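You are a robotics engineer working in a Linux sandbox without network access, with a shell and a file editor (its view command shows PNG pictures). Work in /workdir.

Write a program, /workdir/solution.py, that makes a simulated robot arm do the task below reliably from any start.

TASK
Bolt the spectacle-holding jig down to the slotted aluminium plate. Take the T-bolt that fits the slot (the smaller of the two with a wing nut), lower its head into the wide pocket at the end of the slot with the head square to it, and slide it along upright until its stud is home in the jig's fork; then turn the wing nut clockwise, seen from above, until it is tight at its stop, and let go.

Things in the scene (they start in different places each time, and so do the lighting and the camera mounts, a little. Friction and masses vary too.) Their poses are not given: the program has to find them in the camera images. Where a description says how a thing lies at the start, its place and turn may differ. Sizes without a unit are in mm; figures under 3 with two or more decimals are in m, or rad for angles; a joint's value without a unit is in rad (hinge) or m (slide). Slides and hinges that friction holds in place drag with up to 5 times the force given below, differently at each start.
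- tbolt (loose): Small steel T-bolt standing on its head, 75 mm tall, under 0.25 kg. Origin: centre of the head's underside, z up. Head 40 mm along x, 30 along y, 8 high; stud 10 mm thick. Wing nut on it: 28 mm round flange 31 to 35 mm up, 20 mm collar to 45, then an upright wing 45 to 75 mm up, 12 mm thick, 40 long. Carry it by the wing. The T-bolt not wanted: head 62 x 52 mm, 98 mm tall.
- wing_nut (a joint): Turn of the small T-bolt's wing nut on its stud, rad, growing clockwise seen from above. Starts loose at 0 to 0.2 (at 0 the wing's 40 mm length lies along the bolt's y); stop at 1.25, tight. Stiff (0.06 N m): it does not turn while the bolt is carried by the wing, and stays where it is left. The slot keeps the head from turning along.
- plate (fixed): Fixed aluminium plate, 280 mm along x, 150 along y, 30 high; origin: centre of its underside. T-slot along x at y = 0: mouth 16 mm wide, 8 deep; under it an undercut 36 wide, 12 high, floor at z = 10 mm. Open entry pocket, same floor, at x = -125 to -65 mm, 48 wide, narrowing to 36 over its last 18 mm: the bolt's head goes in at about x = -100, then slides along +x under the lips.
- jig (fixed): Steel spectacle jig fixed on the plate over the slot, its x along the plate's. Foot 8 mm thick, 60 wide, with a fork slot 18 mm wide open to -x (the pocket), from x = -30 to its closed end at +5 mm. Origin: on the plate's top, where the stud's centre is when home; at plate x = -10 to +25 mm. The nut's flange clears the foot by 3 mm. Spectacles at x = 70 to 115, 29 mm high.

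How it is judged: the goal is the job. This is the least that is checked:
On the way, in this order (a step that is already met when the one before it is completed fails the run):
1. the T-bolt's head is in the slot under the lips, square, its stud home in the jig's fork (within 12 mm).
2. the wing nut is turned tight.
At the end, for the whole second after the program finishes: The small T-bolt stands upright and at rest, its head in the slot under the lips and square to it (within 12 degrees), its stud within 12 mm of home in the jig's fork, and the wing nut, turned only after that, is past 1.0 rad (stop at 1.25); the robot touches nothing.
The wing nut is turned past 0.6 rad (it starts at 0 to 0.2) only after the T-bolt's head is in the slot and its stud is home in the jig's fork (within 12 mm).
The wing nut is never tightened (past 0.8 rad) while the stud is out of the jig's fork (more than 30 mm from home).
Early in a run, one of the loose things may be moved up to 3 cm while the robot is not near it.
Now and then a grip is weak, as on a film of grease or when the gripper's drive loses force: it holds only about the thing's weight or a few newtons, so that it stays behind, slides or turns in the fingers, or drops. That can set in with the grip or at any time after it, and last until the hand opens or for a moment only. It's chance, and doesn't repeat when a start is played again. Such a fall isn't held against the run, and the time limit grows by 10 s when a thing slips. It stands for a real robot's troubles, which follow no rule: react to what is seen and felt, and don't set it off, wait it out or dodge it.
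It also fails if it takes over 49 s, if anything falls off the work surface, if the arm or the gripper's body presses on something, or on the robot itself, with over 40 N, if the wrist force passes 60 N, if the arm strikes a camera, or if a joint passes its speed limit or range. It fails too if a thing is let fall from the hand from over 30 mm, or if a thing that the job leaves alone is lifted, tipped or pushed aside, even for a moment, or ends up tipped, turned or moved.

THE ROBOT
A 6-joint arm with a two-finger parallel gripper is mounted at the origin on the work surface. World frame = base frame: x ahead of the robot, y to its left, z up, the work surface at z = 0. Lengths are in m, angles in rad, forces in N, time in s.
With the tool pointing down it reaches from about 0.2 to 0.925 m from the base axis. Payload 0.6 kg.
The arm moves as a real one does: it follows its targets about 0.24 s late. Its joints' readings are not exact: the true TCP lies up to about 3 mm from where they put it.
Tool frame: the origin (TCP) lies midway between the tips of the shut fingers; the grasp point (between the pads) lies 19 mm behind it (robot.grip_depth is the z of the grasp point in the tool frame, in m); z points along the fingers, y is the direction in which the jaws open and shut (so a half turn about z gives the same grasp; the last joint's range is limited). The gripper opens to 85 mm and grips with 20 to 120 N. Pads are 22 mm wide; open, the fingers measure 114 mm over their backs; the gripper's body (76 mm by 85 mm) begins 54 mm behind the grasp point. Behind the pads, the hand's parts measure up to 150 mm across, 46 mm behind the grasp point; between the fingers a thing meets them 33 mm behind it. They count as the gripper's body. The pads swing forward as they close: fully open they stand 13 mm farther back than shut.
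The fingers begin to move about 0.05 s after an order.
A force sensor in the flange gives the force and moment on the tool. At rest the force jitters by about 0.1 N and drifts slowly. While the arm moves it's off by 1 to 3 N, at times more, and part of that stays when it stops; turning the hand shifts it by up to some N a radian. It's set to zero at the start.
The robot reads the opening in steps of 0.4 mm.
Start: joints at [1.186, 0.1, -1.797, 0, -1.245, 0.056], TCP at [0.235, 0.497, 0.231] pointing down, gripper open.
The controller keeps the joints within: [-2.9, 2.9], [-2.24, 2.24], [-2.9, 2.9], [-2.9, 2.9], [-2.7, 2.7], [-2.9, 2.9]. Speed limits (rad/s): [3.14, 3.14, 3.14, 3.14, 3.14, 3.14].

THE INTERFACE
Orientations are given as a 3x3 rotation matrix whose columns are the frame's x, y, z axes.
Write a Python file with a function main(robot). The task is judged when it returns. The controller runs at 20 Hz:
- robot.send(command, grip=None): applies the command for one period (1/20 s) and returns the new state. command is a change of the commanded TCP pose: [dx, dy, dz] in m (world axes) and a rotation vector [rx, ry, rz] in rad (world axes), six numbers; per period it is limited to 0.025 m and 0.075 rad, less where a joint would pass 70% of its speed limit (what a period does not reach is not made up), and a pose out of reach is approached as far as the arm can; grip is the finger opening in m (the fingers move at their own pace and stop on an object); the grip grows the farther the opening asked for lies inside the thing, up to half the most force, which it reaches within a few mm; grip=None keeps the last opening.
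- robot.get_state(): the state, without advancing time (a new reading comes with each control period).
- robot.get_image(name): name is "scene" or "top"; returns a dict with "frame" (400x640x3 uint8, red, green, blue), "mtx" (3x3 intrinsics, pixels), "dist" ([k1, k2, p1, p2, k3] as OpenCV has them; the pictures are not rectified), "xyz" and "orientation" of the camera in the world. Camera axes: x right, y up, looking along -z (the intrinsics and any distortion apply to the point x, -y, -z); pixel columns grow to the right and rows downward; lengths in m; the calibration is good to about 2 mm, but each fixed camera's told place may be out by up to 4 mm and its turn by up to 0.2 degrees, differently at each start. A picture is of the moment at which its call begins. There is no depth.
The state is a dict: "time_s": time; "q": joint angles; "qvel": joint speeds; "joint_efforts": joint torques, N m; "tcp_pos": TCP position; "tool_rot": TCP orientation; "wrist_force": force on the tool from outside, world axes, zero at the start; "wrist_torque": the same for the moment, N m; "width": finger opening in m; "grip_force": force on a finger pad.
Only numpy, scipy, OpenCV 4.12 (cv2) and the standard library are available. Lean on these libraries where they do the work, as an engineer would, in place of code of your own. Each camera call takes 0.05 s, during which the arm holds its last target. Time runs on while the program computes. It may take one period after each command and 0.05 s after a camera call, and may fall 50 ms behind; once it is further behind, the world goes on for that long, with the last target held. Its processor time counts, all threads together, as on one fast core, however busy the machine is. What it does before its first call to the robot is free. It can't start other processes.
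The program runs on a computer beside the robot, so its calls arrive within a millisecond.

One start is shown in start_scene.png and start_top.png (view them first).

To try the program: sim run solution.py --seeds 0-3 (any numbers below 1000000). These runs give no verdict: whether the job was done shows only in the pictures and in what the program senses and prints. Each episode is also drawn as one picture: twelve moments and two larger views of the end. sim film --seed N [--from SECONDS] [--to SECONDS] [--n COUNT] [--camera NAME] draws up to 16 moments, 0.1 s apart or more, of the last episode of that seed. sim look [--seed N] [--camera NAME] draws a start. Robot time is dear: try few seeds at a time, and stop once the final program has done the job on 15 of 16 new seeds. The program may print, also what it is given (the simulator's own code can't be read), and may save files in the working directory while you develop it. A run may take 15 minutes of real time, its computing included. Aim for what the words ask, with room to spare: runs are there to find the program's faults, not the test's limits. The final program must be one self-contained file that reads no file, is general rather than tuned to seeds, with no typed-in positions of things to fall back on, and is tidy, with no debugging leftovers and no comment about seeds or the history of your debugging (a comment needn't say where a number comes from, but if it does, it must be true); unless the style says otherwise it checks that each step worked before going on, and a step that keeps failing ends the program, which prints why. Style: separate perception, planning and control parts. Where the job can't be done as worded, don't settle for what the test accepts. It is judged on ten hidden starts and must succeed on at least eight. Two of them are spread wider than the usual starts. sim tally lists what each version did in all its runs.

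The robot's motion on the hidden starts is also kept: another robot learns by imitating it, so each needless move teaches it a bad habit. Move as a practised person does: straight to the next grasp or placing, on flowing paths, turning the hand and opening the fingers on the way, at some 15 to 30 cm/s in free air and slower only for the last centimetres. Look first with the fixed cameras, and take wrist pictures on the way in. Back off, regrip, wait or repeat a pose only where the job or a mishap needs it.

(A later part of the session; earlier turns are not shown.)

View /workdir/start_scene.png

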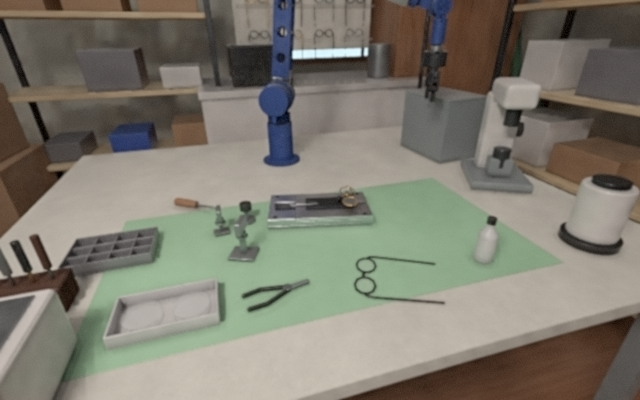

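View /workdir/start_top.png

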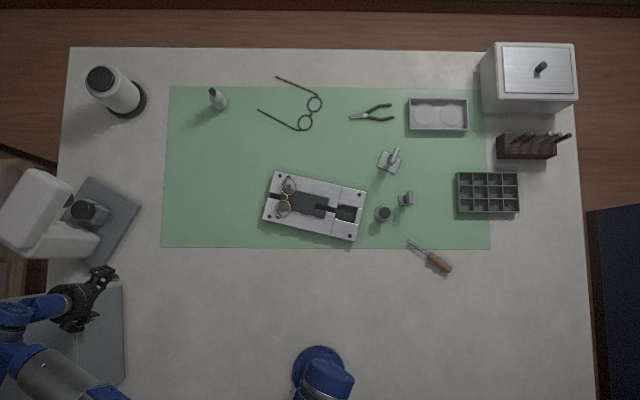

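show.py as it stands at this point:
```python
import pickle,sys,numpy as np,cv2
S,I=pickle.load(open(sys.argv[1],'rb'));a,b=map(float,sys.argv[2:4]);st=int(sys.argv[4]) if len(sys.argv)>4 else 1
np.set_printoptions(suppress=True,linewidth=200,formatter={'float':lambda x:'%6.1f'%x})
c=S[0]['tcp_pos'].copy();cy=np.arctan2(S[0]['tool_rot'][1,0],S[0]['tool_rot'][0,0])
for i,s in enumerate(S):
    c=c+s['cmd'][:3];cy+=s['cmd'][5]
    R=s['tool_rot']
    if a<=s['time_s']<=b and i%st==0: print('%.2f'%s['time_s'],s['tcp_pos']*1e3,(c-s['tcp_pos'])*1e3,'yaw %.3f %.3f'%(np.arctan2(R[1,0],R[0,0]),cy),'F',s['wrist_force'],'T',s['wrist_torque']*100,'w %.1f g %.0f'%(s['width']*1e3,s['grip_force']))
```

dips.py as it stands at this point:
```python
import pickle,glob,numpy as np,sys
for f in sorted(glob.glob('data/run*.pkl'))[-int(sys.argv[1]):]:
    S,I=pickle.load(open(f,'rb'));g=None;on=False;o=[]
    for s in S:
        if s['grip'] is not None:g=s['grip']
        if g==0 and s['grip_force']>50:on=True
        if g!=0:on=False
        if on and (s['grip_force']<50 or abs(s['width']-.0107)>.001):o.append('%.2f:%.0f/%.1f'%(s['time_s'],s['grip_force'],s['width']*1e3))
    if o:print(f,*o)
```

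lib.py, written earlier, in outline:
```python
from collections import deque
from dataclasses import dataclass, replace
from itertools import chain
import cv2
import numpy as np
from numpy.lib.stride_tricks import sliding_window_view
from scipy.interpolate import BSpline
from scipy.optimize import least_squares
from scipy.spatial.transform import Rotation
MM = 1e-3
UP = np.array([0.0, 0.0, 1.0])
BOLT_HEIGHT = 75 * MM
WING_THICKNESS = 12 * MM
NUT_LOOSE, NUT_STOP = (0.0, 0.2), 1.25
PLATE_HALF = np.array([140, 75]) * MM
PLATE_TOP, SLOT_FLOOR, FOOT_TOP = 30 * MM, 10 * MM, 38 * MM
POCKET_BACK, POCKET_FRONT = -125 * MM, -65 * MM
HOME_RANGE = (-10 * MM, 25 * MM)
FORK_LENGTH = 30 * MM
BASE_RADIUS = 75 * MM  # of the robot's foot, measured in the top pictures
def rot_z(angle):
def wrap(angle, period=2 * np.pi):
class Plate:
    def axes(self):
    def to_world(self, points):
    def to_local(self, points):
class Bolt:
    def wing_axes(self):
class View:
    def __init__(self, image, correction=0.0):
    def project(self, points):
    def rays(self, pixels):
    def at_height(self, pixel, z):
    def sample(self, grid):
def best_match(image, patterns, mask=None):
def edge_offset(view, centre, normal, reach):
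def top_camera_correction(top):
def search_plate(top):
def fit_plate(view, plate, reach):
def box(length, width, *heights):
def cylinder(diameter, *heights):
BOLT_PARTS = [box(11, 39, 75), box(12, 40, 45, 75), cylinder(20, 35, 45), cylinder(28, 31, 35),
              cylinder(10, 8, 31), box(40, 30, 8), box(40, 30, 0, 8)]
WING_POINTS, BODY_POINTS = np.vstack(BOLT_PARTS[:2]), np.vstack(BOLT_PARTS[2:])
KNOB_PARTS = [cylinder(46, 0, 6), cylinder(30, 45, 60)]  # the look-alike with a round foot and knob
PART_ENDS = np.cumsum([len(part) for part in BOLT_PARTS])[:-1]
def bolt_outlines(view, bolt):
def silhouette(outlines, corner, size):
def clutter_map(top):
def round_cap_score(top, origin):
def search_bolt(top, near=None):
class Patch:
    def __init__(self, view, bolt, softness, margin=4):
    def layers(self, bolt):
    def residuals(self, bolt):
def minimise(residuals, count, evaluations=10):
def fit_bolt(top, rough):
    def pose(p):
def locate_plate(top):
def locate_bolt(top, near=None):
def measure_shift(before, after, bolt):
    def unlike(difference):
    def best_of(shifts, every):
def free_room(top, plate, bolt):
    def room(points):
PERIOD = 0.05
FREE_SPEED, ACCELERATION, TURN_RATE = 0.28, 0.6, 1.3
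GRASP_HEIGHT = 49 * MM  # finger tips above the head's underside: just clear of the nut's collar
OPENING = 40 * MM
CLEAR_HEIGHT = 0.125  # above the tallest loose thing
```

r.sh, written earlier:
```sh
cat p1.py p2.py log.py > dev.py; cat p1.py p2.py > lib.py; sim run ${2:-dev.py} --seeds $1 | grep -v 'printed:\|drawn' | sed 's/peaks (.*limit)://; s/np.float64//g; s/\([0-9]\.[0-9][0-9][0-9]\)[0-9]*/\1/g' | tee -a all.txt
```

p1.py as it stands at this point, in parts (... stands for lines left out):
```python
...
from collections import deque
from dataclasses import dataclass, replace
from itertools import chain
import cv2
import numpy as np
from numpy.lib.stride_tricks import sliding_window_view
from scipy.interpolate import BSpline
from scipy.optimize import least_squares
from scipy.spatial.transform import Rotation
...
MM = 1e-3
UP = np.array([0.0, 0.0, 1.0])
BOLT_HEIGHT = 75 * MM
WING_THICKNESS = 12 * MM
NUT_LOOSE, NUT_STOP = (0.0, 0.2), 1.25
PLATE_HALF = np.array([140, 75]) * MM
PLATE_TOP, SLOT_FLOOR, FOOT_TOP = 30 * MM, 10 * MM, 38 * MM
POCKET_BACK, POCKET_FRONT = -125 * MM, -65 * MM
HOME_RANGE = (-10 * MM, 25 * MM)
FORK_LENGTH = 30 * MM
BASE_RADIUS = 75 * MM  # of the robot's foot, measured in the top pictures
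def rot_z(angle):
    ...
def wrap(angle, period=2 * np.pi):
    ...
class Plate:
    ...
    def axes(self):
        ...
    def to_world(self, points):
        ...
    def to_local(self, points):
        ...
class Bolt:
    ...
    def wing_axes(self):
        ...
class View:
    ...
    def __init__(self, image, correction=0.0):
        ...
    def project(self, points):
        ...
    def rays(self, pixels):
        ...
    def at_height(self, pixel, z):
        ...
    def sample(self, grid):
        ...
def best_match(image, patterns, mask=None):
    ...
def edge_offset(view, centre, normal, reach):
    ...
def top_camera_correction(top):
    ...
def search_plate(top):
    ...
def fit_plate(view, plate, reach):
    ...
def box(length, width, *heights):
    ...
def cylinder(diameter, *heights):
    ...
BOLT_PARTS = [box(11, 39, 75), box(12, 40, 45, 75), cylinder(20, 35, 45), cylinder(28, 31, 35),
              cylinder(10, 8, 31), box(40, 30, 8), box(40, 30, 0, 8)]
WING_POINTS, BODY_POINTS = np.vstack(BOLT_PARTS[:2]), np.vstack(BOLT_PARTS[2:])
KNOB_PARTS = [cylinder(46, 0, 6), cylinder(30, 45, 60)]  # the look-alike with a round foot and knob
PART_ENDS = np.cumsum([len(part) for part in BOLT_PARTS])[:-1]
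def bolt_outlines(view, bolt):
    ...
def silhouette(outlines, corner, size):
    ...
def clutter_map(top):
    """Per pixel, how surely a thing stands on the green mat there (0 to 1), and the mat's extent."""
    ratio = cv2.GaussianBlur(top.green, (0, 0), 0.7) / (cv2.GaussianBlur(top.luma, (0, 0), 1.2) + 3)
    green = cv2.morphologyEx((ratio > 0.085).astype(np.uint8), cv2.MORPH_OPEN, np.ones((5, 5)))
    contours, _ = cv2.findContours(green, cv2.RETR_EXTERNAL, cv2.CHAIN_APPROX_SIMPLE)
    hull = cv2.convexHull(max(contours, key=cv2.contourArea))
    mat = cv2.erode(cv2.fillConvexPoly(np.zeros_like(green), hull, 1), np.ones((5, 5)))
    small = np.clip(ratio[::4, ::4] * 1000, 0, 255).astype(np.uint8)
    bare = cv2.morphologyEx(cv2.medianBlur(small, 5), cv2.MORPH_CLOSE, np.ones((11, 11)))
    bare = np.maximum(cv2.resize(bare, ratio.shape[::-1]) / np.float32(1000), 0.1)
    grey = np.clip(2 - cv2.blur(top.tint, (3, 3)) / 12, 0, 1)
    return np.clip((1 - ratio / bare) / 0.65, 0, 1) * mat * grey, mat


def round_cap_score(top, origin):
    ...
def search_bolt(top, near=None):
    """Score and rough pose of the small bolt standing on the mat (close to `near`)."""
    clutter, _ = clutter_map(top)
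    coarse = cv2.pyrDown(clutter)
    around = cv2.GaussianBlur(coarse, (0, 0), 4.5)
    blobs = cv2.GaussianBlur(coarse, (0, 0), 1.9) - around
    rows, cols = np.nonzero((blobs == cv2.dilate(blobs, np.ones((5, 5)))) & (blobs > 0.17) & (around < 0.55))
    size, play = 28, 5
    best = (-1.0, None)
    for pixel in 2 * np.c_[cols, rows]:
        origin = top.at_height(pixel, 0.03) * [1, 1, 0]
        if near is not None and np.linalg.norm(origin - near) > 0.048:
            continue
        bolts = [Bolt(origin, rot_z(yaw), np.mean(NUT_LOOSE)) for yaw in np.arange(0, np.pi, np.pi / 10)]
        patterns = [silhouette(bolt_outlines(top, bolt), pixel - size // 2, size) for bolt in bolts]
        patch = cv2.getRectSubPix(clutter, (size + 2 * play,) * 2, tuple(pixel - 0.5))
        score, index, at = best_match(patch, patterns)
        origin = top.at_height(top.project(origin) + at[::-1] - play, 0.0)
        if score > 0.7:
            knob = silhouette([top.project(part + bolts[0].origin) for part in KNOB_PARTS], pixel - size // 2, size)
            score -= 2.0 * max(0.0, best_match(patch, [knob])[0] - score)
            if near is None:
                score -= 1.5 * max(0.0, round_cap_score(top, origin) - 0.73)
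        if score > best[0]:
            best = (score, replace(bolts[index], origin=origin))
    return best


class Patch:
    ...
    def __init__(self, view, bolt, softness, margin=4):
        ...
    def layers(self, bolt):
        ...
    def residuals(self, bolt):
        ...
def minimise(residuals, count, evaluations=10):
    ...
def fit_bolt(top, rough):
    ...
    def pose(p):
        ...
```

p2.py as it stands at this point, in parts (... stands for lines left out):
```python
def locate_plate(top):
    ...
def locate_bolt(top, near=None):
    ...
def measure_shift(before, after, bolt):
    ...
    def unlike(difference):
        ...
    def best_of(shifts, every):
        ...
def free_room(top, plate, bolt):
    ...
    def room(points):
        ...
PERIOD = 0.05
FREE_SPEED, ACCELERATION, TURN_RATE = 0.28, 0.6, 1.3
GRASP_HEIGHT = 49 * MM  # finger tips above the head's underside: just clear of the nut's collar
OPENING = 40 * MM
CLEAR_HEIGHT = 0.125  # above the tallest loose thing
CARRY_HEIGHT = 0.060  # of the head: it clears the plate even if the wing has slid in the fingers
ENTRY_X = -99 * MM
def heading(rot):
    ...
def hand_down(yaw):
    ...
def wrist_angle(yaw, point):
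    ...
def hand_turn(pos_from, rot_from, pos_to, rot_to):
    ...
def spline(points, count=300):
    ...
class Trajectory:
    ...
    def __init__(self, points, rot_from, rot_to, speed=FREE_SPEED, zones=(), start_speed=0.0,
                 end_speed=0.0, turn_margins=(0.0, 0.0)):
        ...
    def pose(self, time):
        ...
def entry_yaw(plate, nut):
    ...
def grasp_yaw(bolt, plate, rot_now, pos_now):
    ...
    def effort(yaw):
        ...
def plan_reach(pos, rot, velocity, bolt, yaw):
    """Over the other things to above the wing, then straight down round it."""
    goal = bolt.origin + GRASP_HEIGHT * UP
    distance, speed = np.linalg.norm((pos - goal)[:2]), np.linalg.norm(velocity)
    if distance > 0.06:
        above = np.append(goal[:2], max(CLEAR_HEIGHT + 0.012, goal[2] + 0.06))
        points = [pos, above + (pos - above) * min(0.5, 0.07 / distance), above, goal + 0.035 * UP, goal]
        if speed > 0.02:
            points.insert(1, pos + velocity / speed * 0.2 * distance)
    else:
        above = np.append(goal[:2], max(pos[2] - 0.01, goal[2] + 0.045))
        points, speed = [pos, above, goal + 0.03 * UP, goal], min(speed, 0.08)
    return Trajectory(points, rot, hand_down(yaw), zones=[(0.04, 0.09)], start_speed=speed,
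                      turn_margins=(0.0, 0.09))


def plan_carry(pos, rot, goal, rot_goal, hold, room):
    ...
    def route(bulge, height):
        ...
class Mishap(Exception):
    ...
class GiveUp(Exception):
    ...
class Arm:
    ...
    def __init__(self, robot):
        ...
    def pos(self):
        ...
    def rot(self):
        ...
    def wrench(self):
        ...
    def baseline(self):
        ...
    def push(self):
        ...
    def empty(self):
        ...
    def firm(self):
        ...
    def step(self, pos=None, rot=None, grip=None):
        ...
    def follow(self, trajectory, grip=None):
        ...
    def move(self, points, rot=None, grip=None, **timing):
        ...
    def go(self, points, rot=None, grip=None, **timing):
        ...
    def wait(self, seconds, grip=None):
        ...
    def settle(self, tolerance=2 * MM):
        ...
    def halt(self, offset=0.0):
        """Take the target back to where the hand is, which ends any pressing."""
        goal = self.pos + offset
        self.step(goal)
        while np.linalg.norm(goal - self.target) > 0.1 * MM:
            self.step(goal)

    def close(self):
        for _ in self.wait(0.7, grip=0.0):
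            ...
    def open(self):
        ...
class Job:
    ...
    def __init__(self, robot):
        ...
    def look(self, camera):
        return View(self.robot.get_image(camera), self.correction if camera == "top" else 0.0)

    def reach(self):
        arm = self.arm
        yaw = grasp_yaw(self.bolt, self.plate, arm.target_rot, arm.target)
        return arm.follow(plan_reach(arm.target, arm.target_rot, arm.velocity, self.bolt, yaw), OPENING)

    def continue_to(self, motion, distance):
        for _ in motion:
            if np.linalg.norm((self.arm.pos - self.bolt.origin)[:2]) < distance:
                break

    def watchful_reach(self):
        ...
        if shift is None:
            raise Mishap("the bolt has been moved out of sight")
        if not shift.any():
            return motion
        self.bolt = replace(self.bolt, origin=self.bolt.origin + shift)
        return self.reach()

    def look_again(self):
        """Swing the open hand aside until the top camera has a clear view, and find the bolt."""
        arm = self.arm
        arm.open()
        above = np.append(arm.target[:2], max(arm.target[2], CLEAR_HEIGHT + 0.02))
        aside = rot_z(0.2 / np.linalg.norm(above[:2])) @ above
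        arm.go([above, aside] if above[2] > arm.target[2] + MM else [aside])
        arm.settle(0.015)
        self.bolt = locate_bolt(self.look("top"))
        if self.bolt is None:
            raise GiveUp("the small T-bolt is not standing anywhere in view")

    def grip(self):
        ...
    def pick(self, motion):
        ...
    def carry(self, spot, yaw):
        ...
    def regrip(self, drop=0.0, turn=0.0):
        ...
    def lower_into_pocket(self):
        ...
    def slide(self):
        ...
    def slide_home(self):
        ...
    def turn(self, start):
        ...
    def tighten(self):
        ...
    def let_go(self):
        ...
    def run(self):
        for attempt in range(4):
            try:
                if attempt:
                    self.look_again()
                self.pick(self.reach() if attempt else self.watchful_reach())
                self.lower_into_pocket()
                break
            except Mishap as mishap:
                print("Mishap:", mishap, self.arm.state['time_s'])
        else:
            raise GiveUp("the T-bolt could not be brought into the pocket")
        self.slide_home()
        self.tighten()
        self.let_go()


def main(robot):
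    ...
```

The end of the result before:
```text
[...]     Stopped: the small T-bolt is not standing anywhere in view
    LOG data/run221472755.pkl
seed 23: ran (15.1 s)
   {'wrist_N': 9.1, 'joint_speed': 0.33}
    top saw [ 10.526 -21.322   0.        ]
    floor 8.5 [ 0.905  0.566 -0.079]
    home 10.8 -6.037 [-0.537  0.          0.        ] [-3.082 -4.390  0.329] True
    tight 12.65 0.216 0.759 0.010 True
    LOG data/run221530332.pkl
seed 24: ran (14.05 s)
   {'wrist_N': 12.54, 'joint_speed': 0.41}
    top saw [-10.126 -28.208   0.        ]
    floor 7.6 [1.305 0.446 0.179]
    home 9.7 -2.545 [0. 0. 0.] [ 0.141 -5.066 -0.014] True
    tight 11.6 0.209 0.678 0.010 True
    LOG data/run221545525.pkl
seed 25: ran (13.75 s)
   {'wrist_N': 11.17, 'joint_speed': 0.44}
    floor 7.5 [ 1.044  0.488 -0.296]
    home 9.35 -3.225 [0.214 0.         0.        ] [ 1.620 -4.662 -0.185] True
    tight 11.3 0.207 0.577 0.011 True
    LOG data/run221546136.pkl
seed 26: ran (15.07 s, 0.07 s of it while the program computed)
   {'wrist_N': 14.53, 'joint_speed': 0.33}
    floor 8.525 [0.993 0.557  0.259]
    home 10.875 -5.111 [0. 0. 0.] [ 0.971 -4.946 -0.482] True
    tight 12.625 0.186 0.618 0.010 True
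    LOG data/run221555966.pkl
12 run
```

```bash
cd /workdir; grep -A9 'seed 22' all.txt; python3 show.py data/run221472755.pkl 3.5 5.2; python3 dips.py 12; cat > t12.py <<'E'
from lib import *
import pickle,sys
S,I=pickle.load(open(sys.argv[1],'rb'))
L=[cv2.resize(im['frame'][80:300,200:520,::-1],None,fx=2.5,fy=2.5,interpolation=2) for n,t,im in I]
print([(n,t['time_s']) for n,t,im in I])
while len(L)%2:L.append(L[0]*0)
cv2.imwrite('pics/z.png',np.vstack([np.hstack(L[i:i+2]) for i in range(0,len(L),2)]))
E
python3 t12.py data/run221472755.pkl
```

View /workdir/pics/z.png

```text
seed 22: ran (7.6 s, 0.05 s of it while the program computed)
   {'wrist_N': 36.19, 'joint_speed': 0.21}
    bolt score 0.954
    bolt score 0.953
    change 0.02 alike 0.99
    Mishap: the hand ran into something 4.35
    Mishap: the hand ran into something 4.65
    Mishap: the hand ran into something 4.8
    bolt score 0.602
    Stopped: the small T-bolt is not standing anywhere in view
3.50 [ 569.1 -258.4  147.1] [  23.6  -55.1  -12.2] yaw 0.824 0.819 F [  -0.1   -0.3   -0.2] T [   0.7   -0.7    2.5] w 40.1 g 0
3.55 [ 574.8 -271.4  145.3] [  20.5  -48.0  -15.1] yaw 0.822 0.819 F [  -0.7   -1.0    0.5] T [  -0.8   -0.4    2.1] w 40.1 g 0
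3.60 [ 579.9 -283.3  143.1] [  17.2  -40.1  -18.8] yaw 0.820 0.819 F [  -0.3   -0.6    1.0] T [  -2.1    0.0    2.3] w 40.1 g 0
3.65 [ 584.3 -293.9  140.3] [  13.9  -32.0  -23.2] yaw 0.819 0.819 F [  -0.2   -0.5    0.7] T [  -2.0   -1.6    0.3] w 40.1 g 0
3.75 [ 590.5 -309.7  132.4] [   7.9  -16.7  -24.0] yaw 0.817 0.819 F [   0.1    0.3   -0.3] T [  -2.1   -1.7    1.1] w 40.1 g 0
3.80 [ 592.6 -314.9  127.9] [   5.9  -11.5  -30.5] yaw 0.817 0.819 F [  -0.3   -0.4    0.0] T [  -2.2    0.0    0.8] w 40.1 g 0
3.85 [ 594.2 -318.6  123.0] [   4.2   -7.8  -33.7] yaw 0.817 0.819 F [  -0.6    0.3    1.2] T [  -0.7    0.3    1.2] w 40.1 g 0
3.90 [ 595.7 -321.1  117.1] [   2.8   -5.3  -33.2] yaw 0.818 0.819 F [  -0.4    1.1    0.6] T [  -0.8    0.3    1.2] w 40.1 g 0
3.95 [ 596.8 -322.7  110.2] [   1.7   -3.7  -30.8] yaw 0.818 0.819 F [   0.3    0.6    0.7] T [   1.2   -0.1    1.8] w 40.1 g 0
4.00 [ 597.6 -323.7  103.4] [   0.8   -2.7  -28.5] yaw 0.819 0.819 F [   0.0    0.1    1.0] T [   1.0    0.4    1.3] w 40.1 g 0
4.05 [ 598.1 -324.2   96.8] [   0.4   -2.2  -26.4] yaw 0.819 0.819 F [   0.4    1.0    0.6] T [   3.6    1.0    1.1] w 40.1 g 0
4.10 [ 598.3 -324.5   90.7] [   0.2   -1.9  -24.8] yaw 0.819 0.819 F [   0.1   -0.3    0.6] T [   2.4   -0.1    0.8] w 40.1 g 0
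4.15 [ 598.5 -324.7   85.1] [  -0.0   -1.7  -23.7] yaw 0.820 0.819 F [   0.4   -0.4    0.5] T [   2.1    0.4    1.2] w 40.1 g 0
4.20 [ 598.6 -324.9   80.0] [  -0.2   -1.5  -23.1] yaw 0.820 0.819 F [  -0.7    0.3    0.5] T [   3.3   -0.1    0.8] w 40.1 g 0
4.25 [ 598.8 -325.0   75.1] [  -0.3   -1.4  -22.2] yaw 0.820 0.819 F [  -0.2    0.2    0.1] T [   2.1    0.6    0.7] w 40.1 g 0
4.30 [ 600.0 -326.0   72.6] [  -1.6   -0.3  -22.4] yaw 0.820 0.819 F [  -5.5    2.3   35.4] T [  -9.9   56.6   -5.2] w 40.1 g 17
4.35 [ 602.1 -327.8   72.9] [  -2.1    1.7   -0.3] yaw 0.821 0.819 F [  -6.6    2.1   34.9] T [ -15.0   68.6   -6.1] w 40.1 g 17
4.40 [ 604.2 -329.3   73.1] [  -4.2    3.2   -0.5] yaw 0.821 0.819 F [  -7.0    1.4   35.5] T [ -40.5   60.1   -8.2] w 40.1 g 18
4.45 [ 604.6 -329.6   73.4] [  -4.6    3.5   -0.0] yaw 0.821 0.819 F [  -5.0    1.2   25.2] T [ -30.2   45.8   -5.5] w 40.1 g 12
4.50 [ 603.7 -329.0   73.5] [  -3.6    3.0    2.1] yaw 0.820 0.819 F [  -4.0    1.3   17.0] T [ -12.1   38.0   -3.8] w 40.1 g 9
4.55 [ 602.6 -328.1   73.6] [  -2.5    2.5    5.7] yaw 0.820 0.819 F [  -2.5    1.2   10.5] T [  -4.3   31.3   -1.6] w 40.1 g 5
4.60 [ 601.6 -327.3   73.6] [  -1.1    2.6   10.9] yaw 0.819 0.819 F [  -0.7    0.4    2.2] T [   3.5    9.6   -0.7] w 40.1 g 1
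4.65 [ 600.5 -326.4   73.7] [   1.0   -0.9   -0.1] yaw 0.819 0.819 F [  -0.1    0.3   -0.2] T [   0.3    0.8    0.5] w 40.1 g 0
4.70 [ 599.7 -325.6   74.8] [   1.8   -1.6   -1.2] yaw 0.819 0.819 F [  -0.0    0.1    0.3] T [   1.5    1.5   -0.0] w 40.1 g 0
4.75 [ 599.7 -325.5   75.3] [   1.9   -1.8   -0.9] yaw 0.819 0.819 F [  -0.4    0.5    0.1] T [   0.6    1.6    0.5] w 40.1 g 0
4.80 [ 600.2 -325.7   75.5] [  -0.5    0.2   -0.3] yaw 0.819 0.819 F [  -0.4    0.8    0.2] T [   0.9    0.2    0.4] w 40.1 g 0
4.85 [ 600.6 -325.9   75.6] [  -0.9    0.4   -0.4] yaw 0.819 0.819 F [   0.1    0.6   -0.2] T [   0.3   -1.7    0.9] w 40.1 g 0
4.90 [ 600.6 -325.9   75.7] [  -0.9    0.4    0.4] yaw 0.819 0.819 F [  -0.3    0.4   -0.2] T [   0.4   -0.1    1.1] w 40.1 g 0
4.95 [ 600.6 -325.8   75.7] [  -0.9    0.4    2.6] yaw 0.819 0.819 F [  -0.3    0.3   -0.1] T [   0.1   -0.3    1.0] w 40.1 g 0
5.00 [ 600.6 -325.6   75.7] [  -0.7    0.6    6.3] yaw 0.819 0.819 F [  -0.0    0.3   -0.2] T [   0.2   -0.6    1.2] w 40.1 g 0
5.05 [ 600.3 -325.3   76.3] [  -0.1    1.3   10.9] yaw 0.819 0.819 F [  -0.1    0.3   -0.4] T [  -0.8   -0.1    0.7] w 40.1 g 0
5.10 [ 600.1 -324.9   77.5] [   1.0    3.1   15.9] yaw 0.819 0.819 F [  -0.1   -0.1   -0.7] T [  -1.4    0.1    1.5] w 40.1 g 0
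5.15 [ 599.7 -324.3   79.6] [   2.8    6.4   20.9] yaw 0.819 0.819 F [  -0.5    0.1   -1.1] T [  -1.0    1.4    1.0] w 40.1 g 0
5.20 [ 599.6 -323.3   82.9] [   5.1   11.5   25.0] yaw 0.818 0.819 F [  -1.0    0.1   -1.4] T [  -1.9    2.8    0.8] w 40.1 g 0
[('top', 0.0), ('scene', 0.05), ('top', 3.1), ('scene', 3.65), ('top', 6.2), ('scene', 6.25)]
```

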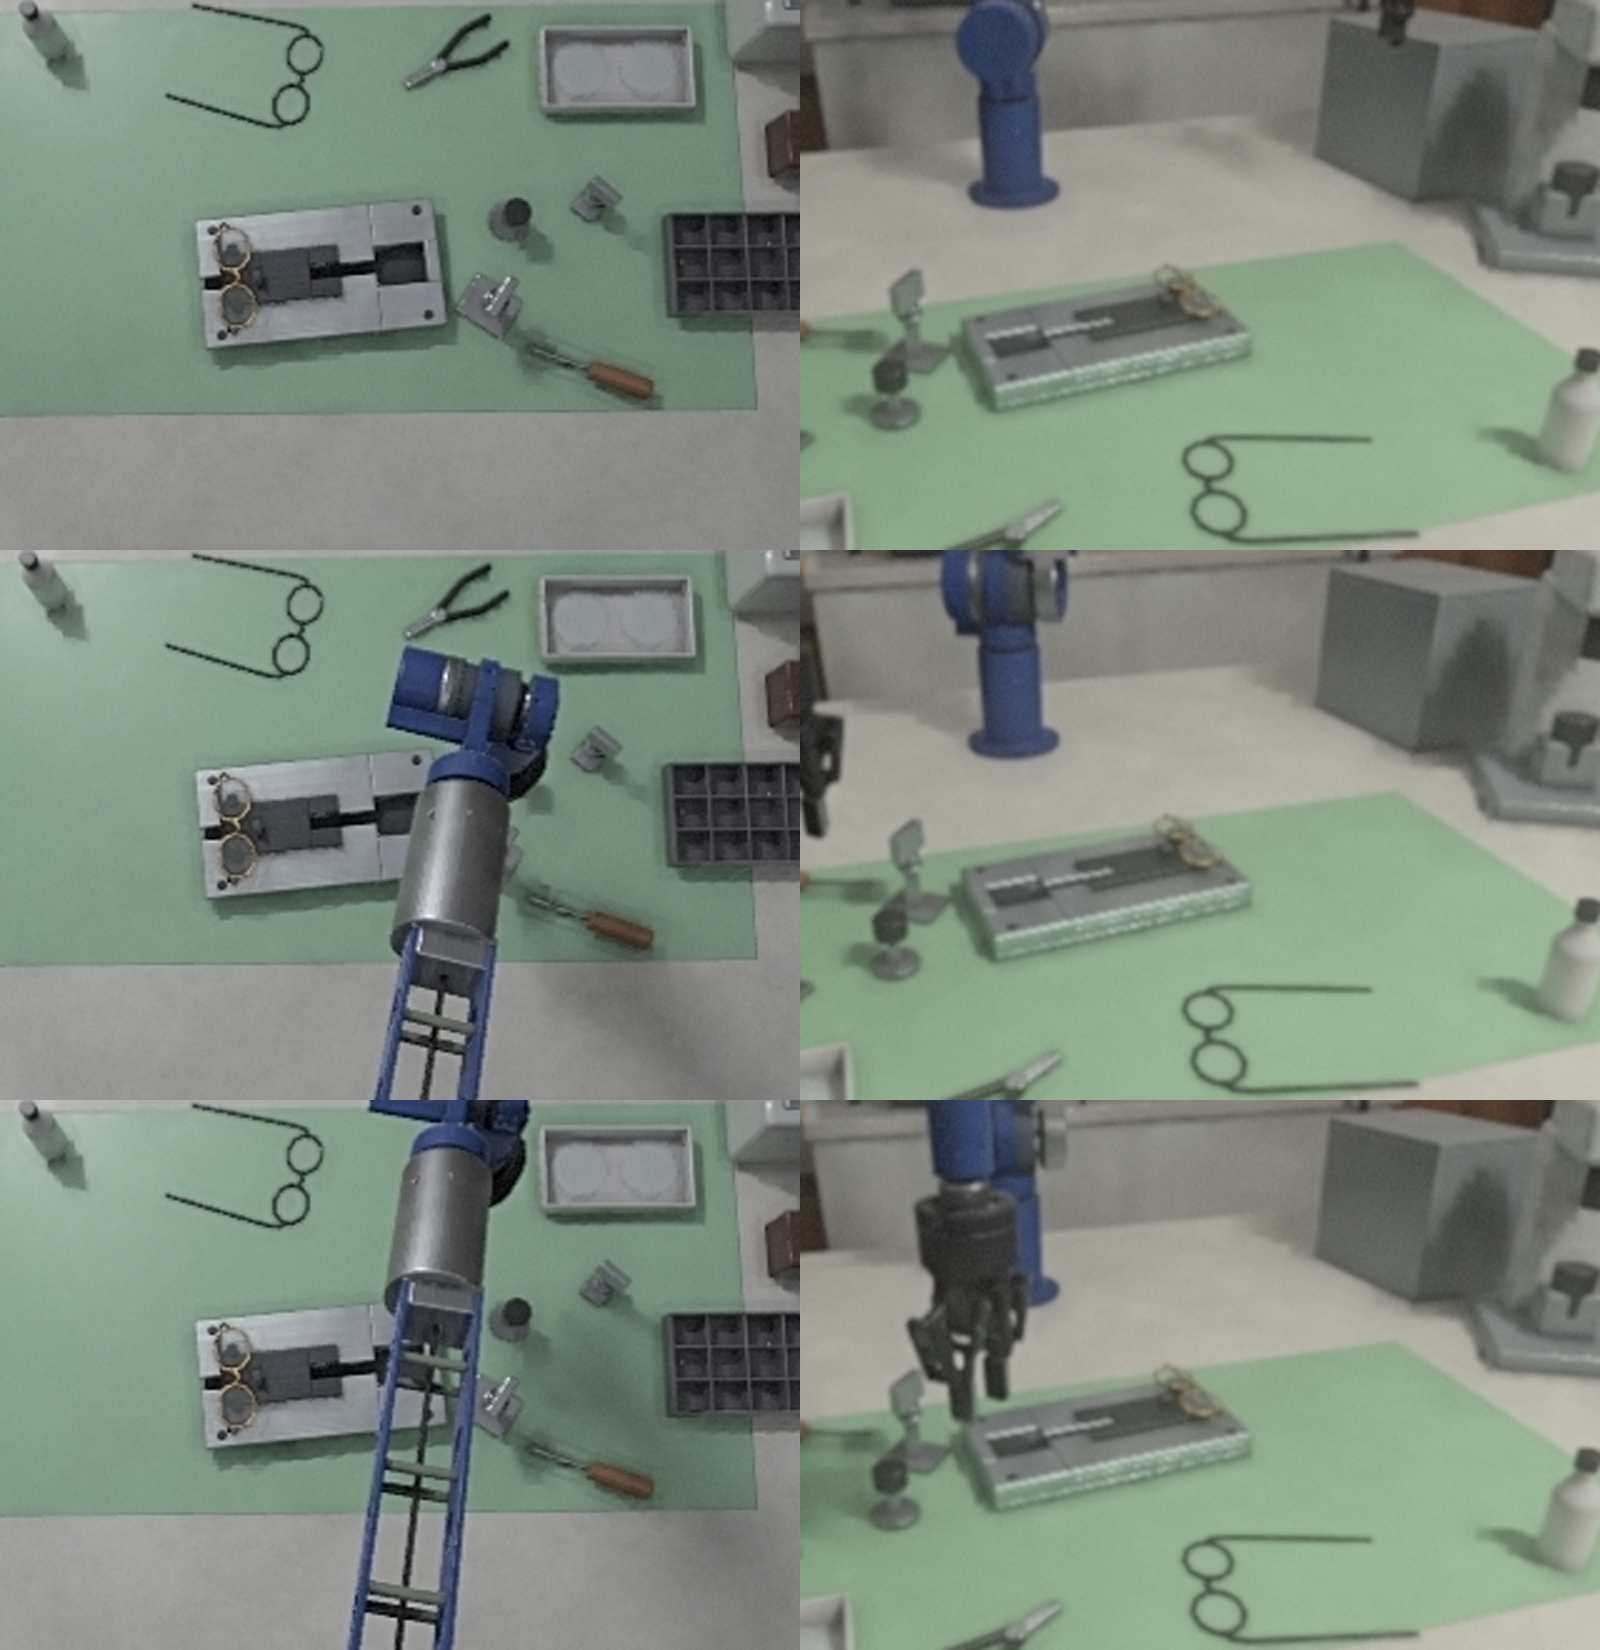

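```bash
cd /workdir; python3 - <<'E'
def sub(a,b,new):
    global s
    i=s.index(a); j=s.index(b,i) if b else len(s); s=s[:i]+new+s[j:]
def rep(a,b):
    global s
    assert a in s,a
    s=s.replace(a,b)
s=open('p1.py').read()
rep('''    hull = cv2.convexHull(max(contours, key=cv2.contourArea))
''','''    hull = cv2.convexHull(np.vstack([piece for piece in contours if cv2.contourArea(piece) > 800]))
''')
rep("* mat * grey, mat","* mat * grey");rep("(0 to 1), and the mat's extent","(0 to 1)");rep("clutter, _ =","clutter =")
open('p1.py','w').write(s)
s=open('p2.py').read()
rep("clutter, _ =","clutter =")
rep('''            self.step(goal)

    def close''','''            self.step(goal)
        for _ in range(self.wrenches.maxlen):
            self.step()

    def close''')
rep('which ends any pressing.','and let any pressing die away.')
sub('    def continue_to','    def look_again','''    def continue_to(self, motion, distance, height=np.inf):
        """Go on until the hand is within `distance` of the bolt's axis and below `height`."""
        for _ in motion:
            offset = self.arm.pos - self.bolt.origin
            if np.linalg.norm(offset[:2]) < distance and offset[2] < height:
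                break

    def watchful_reach(self):
        """Start the reach and follow the bolt if it is moved: from above while the arm leaves it
        in view, then from the side. Returns the rest of the motion."""
        arm, motion = self.arm, self.reach()
        self.continue_to(motion, 0.19)
        seen = locate_bolt(self.look("top"), self.bolt.origin)
        if seen is not None and np.linalg.norm(seen.origin - self.bolt.origin) > 4 * MM:
            print('top saw',(seen.origin - self.bolt.origin)*1e3)
            self.bolt = replace(seen, nut=(seen.nut + self.bolt.nut) / 2)
            return self.reach()
        for distance, height in ((0.06, np.inf), (0.02, BOLT_HEIGHT + 0.032)):
            self.continue_to(motion, distance, height)
            print('check',arm.pos-self.bolt.origin)
            shift = measure_shift(self.scene, self.look("scene"), self.bolt)
            if shift is None or shift.any():
                if arm.target[2] < CLEAR_HEIGHT - 0.02:
                    arm.step(np.append(arm.target[:2], CLEAR_HEIGHT - 0.02))
                    arm.velocity = np.zeros(3)
                if shift is None:
                    raise Mishap("the bolt has been moved out of sight")
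                self.bolt = replace(self.bolt, origin=self.bolt.origin + shift)
                return self.reach()
        return motion

''')
rep("zones=[(0.04, 0.09)]","zones=[(0.05, 0.09)]")
open('p2.py','w').write(s)
E
cat > inj.py <<'E'

_send=_Log.send
def _inj(s,c,grip=None):
    if grip is not None: s.g=grip
    st=s.r.get_state()
    if not hasattr(s,'t0') and st['grip_force']>50:
        s.t0=st['time_s']; s.when=WHEN(st)
    if hasattr(s,'t0') and 0<=st['time_s']-s.t0-s.when<DUR:
        print('inject',st['time_s']-s.t0,st['tcp_pos'].round(3)); return _send(s,c,WIDTH)
    return _send(s,c,getattr(s,'g',None))
_Log.send=_inj
E
cat > mk.sh <<'E'
# mk.sh when dur width
(cat p1.py p2.py log.py; echo "WHEN=lambda st:$1; DUR=$2; WIDTH=$3"; cat inj.py) > devi.py
E
bash r.sh 22; for a in "0.7 4" "1.2 6" "1.6 9" "2.1 10" "2.5 12"; do set -- $a; bash mk.sh $1 0.17 0.016; bash r.sh $2 devi.py | grep -v 'change\|check\|detours'; done 2>&1 | tee o.txt
cat > last.py <<'E'
import pickle,sys,re,cv2,numpy as np
L=[]
for f in re.findall(r'data/\S+',open(sys.argv[1]).read()):
    S,I=pickle.load(open(f,'rb'));T=[im for n,t,im in I if n=='top'];C=[im for n,t,im in I if n=='scene']
    L.append(np.vstack([cv2.resize(x[...,::-1],None,fx=2,fy=2,interpolation=2) for x in (T[-1]['frame'][110:270,270:470],C[-1]['frame'][150:280,160:360])]))
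while len(L)%5:L.append(L[0]*0)
cv2.imwrite('pics/z.png',np.vstack([np.hstack(L[i:i+5]) for i in range(0,len(L),5)]))
E
python3 last.py o.txt
```

View /workdir/pics/z.png

```text
seed 22: ran (15.3 s)
   {'wrist_N': 11.99, 'joint_speed': 0.33}
    bolt score 0.954
    bolt score 0.951
    check [-0.023  0.054  0.145]
    change 0.02 alike 0.99
    check [-0.001  0.003  0.104]
    change 0.64 alike -0.08
    credit 0.43 [16.6 -9.7  0. ]
    detours [] 0.045
    floor 8.85 [1.036 0.359 0.350]
    home 10.95 -3.981 [0. 0. 0.] [ 0.871 -4.324 -0.069] True
    tight 12.85 0.207 0.764 0.010 True
    LOG data/run221673395.pkl
1 run
seed 4: ran (20.5 s)
   {'wrist_N': 10.92, 'joint_speed': 0.33}
    bolt score 0.965
    bolt score 0.928
    top saw [17.672  -8.970  0.        ]
    inject 0.700 [ 0.577 -0.257  0.092]
    inject 0.75 [ 0.577 -0.254  0.096]
    inject 0.799 [ 0.578 -0.25   0.1  ]
    inject 0.850 [ 0.579 -0.243  0.104]
    Mishap: the bolt slipped from the fingers 5.85
    bolt score 0.973
    floor 13.8 [ 1.131    0.774 -0.009 ]
    home 16.15 -7.031 [0. 0. 0.] [-1.189 -4.683  0.779] True
    tight 18.05 0.200 0.762 0.010 True
    LOG data/run221742454.pkl
1 run
seed 6: ran (19.75 s, 0.05 s of it while the program computed)
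   {'wrist_N': 13.67, 'joint_speed': 0.33}
    bolt score 0.981
    bolt score 0.983
    credit 0.47 [23.3 -2.3  0. ]
    inject 1.25 [ 0.567 -0.066  0.112]
    inject 1.299 [ 0.565 -0.057  0.113]
    inject 1.349 [ 0.563 -0.048  0.113]
    Mishap: the bolt slipped from the fingers 6.2
    bolt score 0.977
    floor 13.05 [1.353 0.854 0.019]
    home 15.4 -2.683 [0. 0. 0.] [ 0.558 -4.586  0.478 ] True
    tight 17.3 0.187 0.537 0.010 True
    LOG data/run221808804.pkl
1 run
seed 9: ran (20.2 s)
   {'wrist_N': 28.23, 'joint_speed': 0.42}
    bolt score 0.966
    bolt score 0.966
    top saw [18.219  7.033  0.        ]
    inject 1.649 [ 0.49  -0.164  0.113]
    inject 1.699 [ 0.496 -0.154  0.113]
    inject 1.75 [ 0.503 -0.144  0.113]
    Mishap: the bolt slipped from the fingers 6.85
    bolt score 0.802
    Mishap: the hand ran into something 11.35
    bolt score 0.786
    Mishap: the fingers met something above the wing 15.1
    bolt score 0.797
    Mishap: the fingers met something above the wing 18.85
    Stopped: the T-bolt could not be brought into the pocket
    LOG data/run221881259.pkl
1 run
seed 10: ran (10.14 s, 0.09 s of it while the program computed)
   {'wrist_N': 29.21, 'joint_speed': 0.24}
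    bolt score 0.980
    bolt score 0.980
    inject 2.100 [0.524 0.084 0.092]
    inject 2.150 [0.525 0.084 0.089]
    inject 2.2 [0.525 0.085 0.087]
    inject 2.25 [0.525 0.085 0.085]
    Mishap: the hand ran into something 7.191
    bolt score 0.752
    Stopped: the small T-bolt is not standing anywhere in view
    LOG data/run221921901.pkl
1 run
seed 12: ran (13.25 s)
   {'wrist_N': 12.23, 'joint_speed': 0.33}
    bolt score 0.976
    bolt score 0.977
    credit 0.33 [-12.7   9.    0. ]
    inject 2.5 [0.568 0.014 0.066]
    inject 2.55 [0.568 0.014 0.065]
    inject 2.600 [0.569 0.014 0.063]
    inject 2.650 [0.569 0.014 0.062]
    floor 6.9 [ 1.311  0.603   -1.070]
    home 9.0 -4.359 [0. 0. 0.] [-0.133 -4.458  0.820] True
    tight 10.8 0.202 0.795 0.011 True
    LOG data/run221975564.pkl
1 run
```

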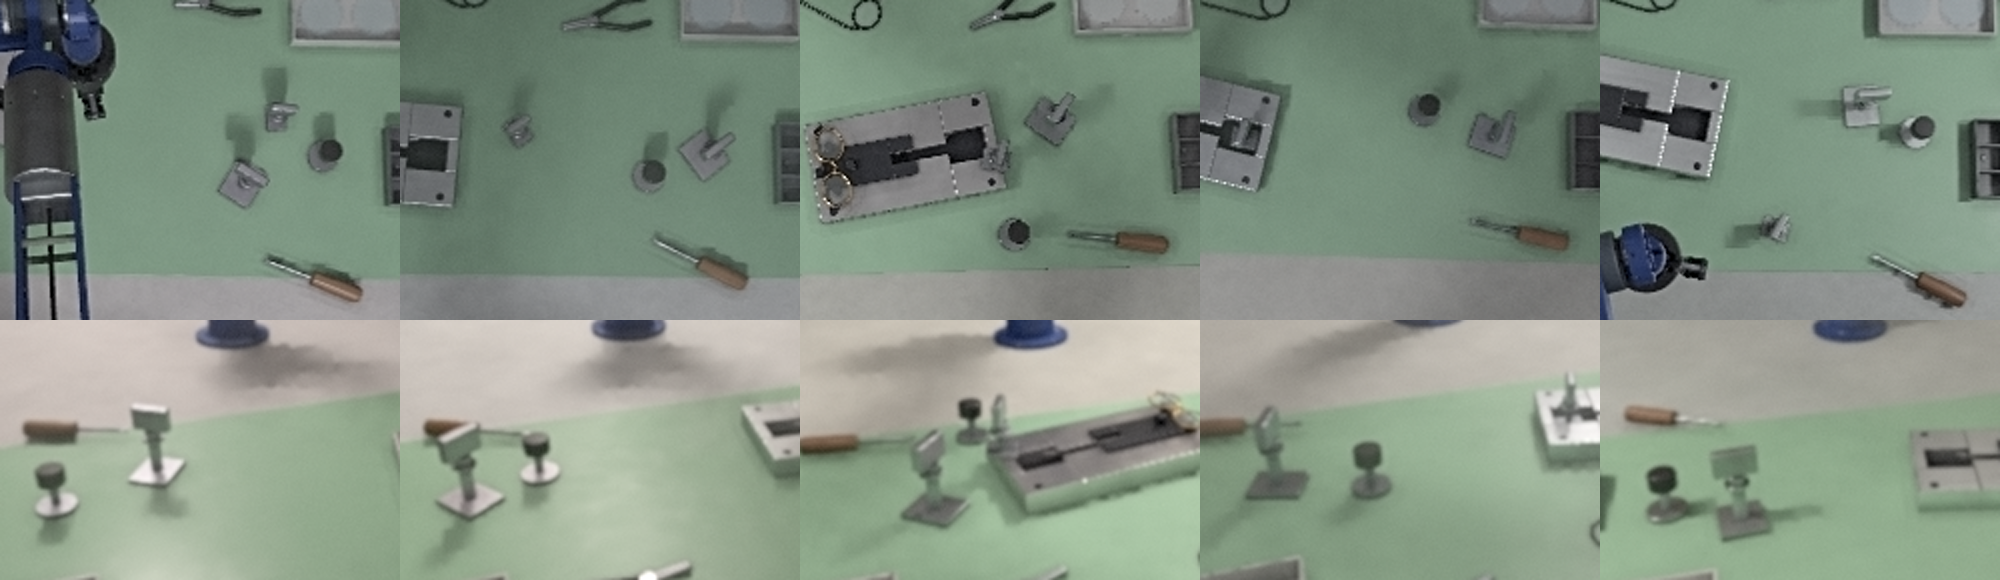

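```bash
cd /workdir; bash mk.sh 1.75 0.25 0.02; sed -i 's/^                    self.look_again()/                    self.look_again(); return/' devi.py;  bash r.sh 13-16 devi.py | grep -v 'change\|check\|detours' | tee o2.txt | grep 'inject 1.[78]\|LOG\|Mish'
cat > t13.py <<'E'
from lib import *
import pickle,re
L=[]
for f in ['data/run221881259.pkl','data/run221921901.pkl']+re.findall(r'data/\S+',open('o2.txt').read()):
    S,I=pickle.load(open(f,'rb'));T=[im for n,t,im in I if n=='top'];C=[im for n,t,im in I if n=='scene'];pl=locate_plate(View(T[0]));col=[]
    for A,Z in((T[0],T[-1]),(C[0],C[-1])):
        c=View(A).project(pl.to_world([-.12,0,.05])).round().astype(int);sl=np.s_[c[1]-26:c[1]+26,c[0]-32:c[0]+32]
        a,z=A['frame'][sl][...,::-1],Z['frame'][sl][...,::-1]
        D=np.clip(128+250*np.log((z+10.)/(a+10.)),0,255).astype('uint8')
        col+=[cv2.resize(x,None,fx=5,fy=5,interpolation=2) for x in (z,D)]
    L.append(np.vstack(col))
cv2.imwrite('pics/z.png',np.hstack(L))
E
python3 t13.py
```

View /workdir/pics/z.png

```text
    inject 1.75 [ 0.593 -0.034  0.087]
    inject 1.799 [ 0.593 -0.033  0.085]
    inject 1.849 [ 0.593 -0.033  0.083]
    inject 1.899 [ 0.593 -0.033  0.081]
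    Mishap: the hand ran into something 9.125
    LOG data/run222035152.pkl
    inject 1.75 [0.577 0.07  0.106]
    inject 1.800 [0.577 0.073 0.103]
    inject 1.850 [0.576 0.075 0.099]
    Mishap: the hand ran into something 7.05
    LOG data/run222033417.pkl
    inject 1.75 [ 0.479 -0.125  0.113]
    inject 1.799 [ 0.479 -0.118  0.113]
    inject 1.849 [ 0.48  -0.111  0.113]
    Mishap: the bolt slipped from the fingers 7.508
    LOG data/run222038386.pkl
    inject 1.75 [0.582 0.019 0.112]
    inject 1.800 [0.587 0.028 0.112]
    inject 1.850 [0.592 0.037 0.111]
    Mishap: the bolt slipped from the fingers 6.55
    LOG data/run222034123.pkl
```

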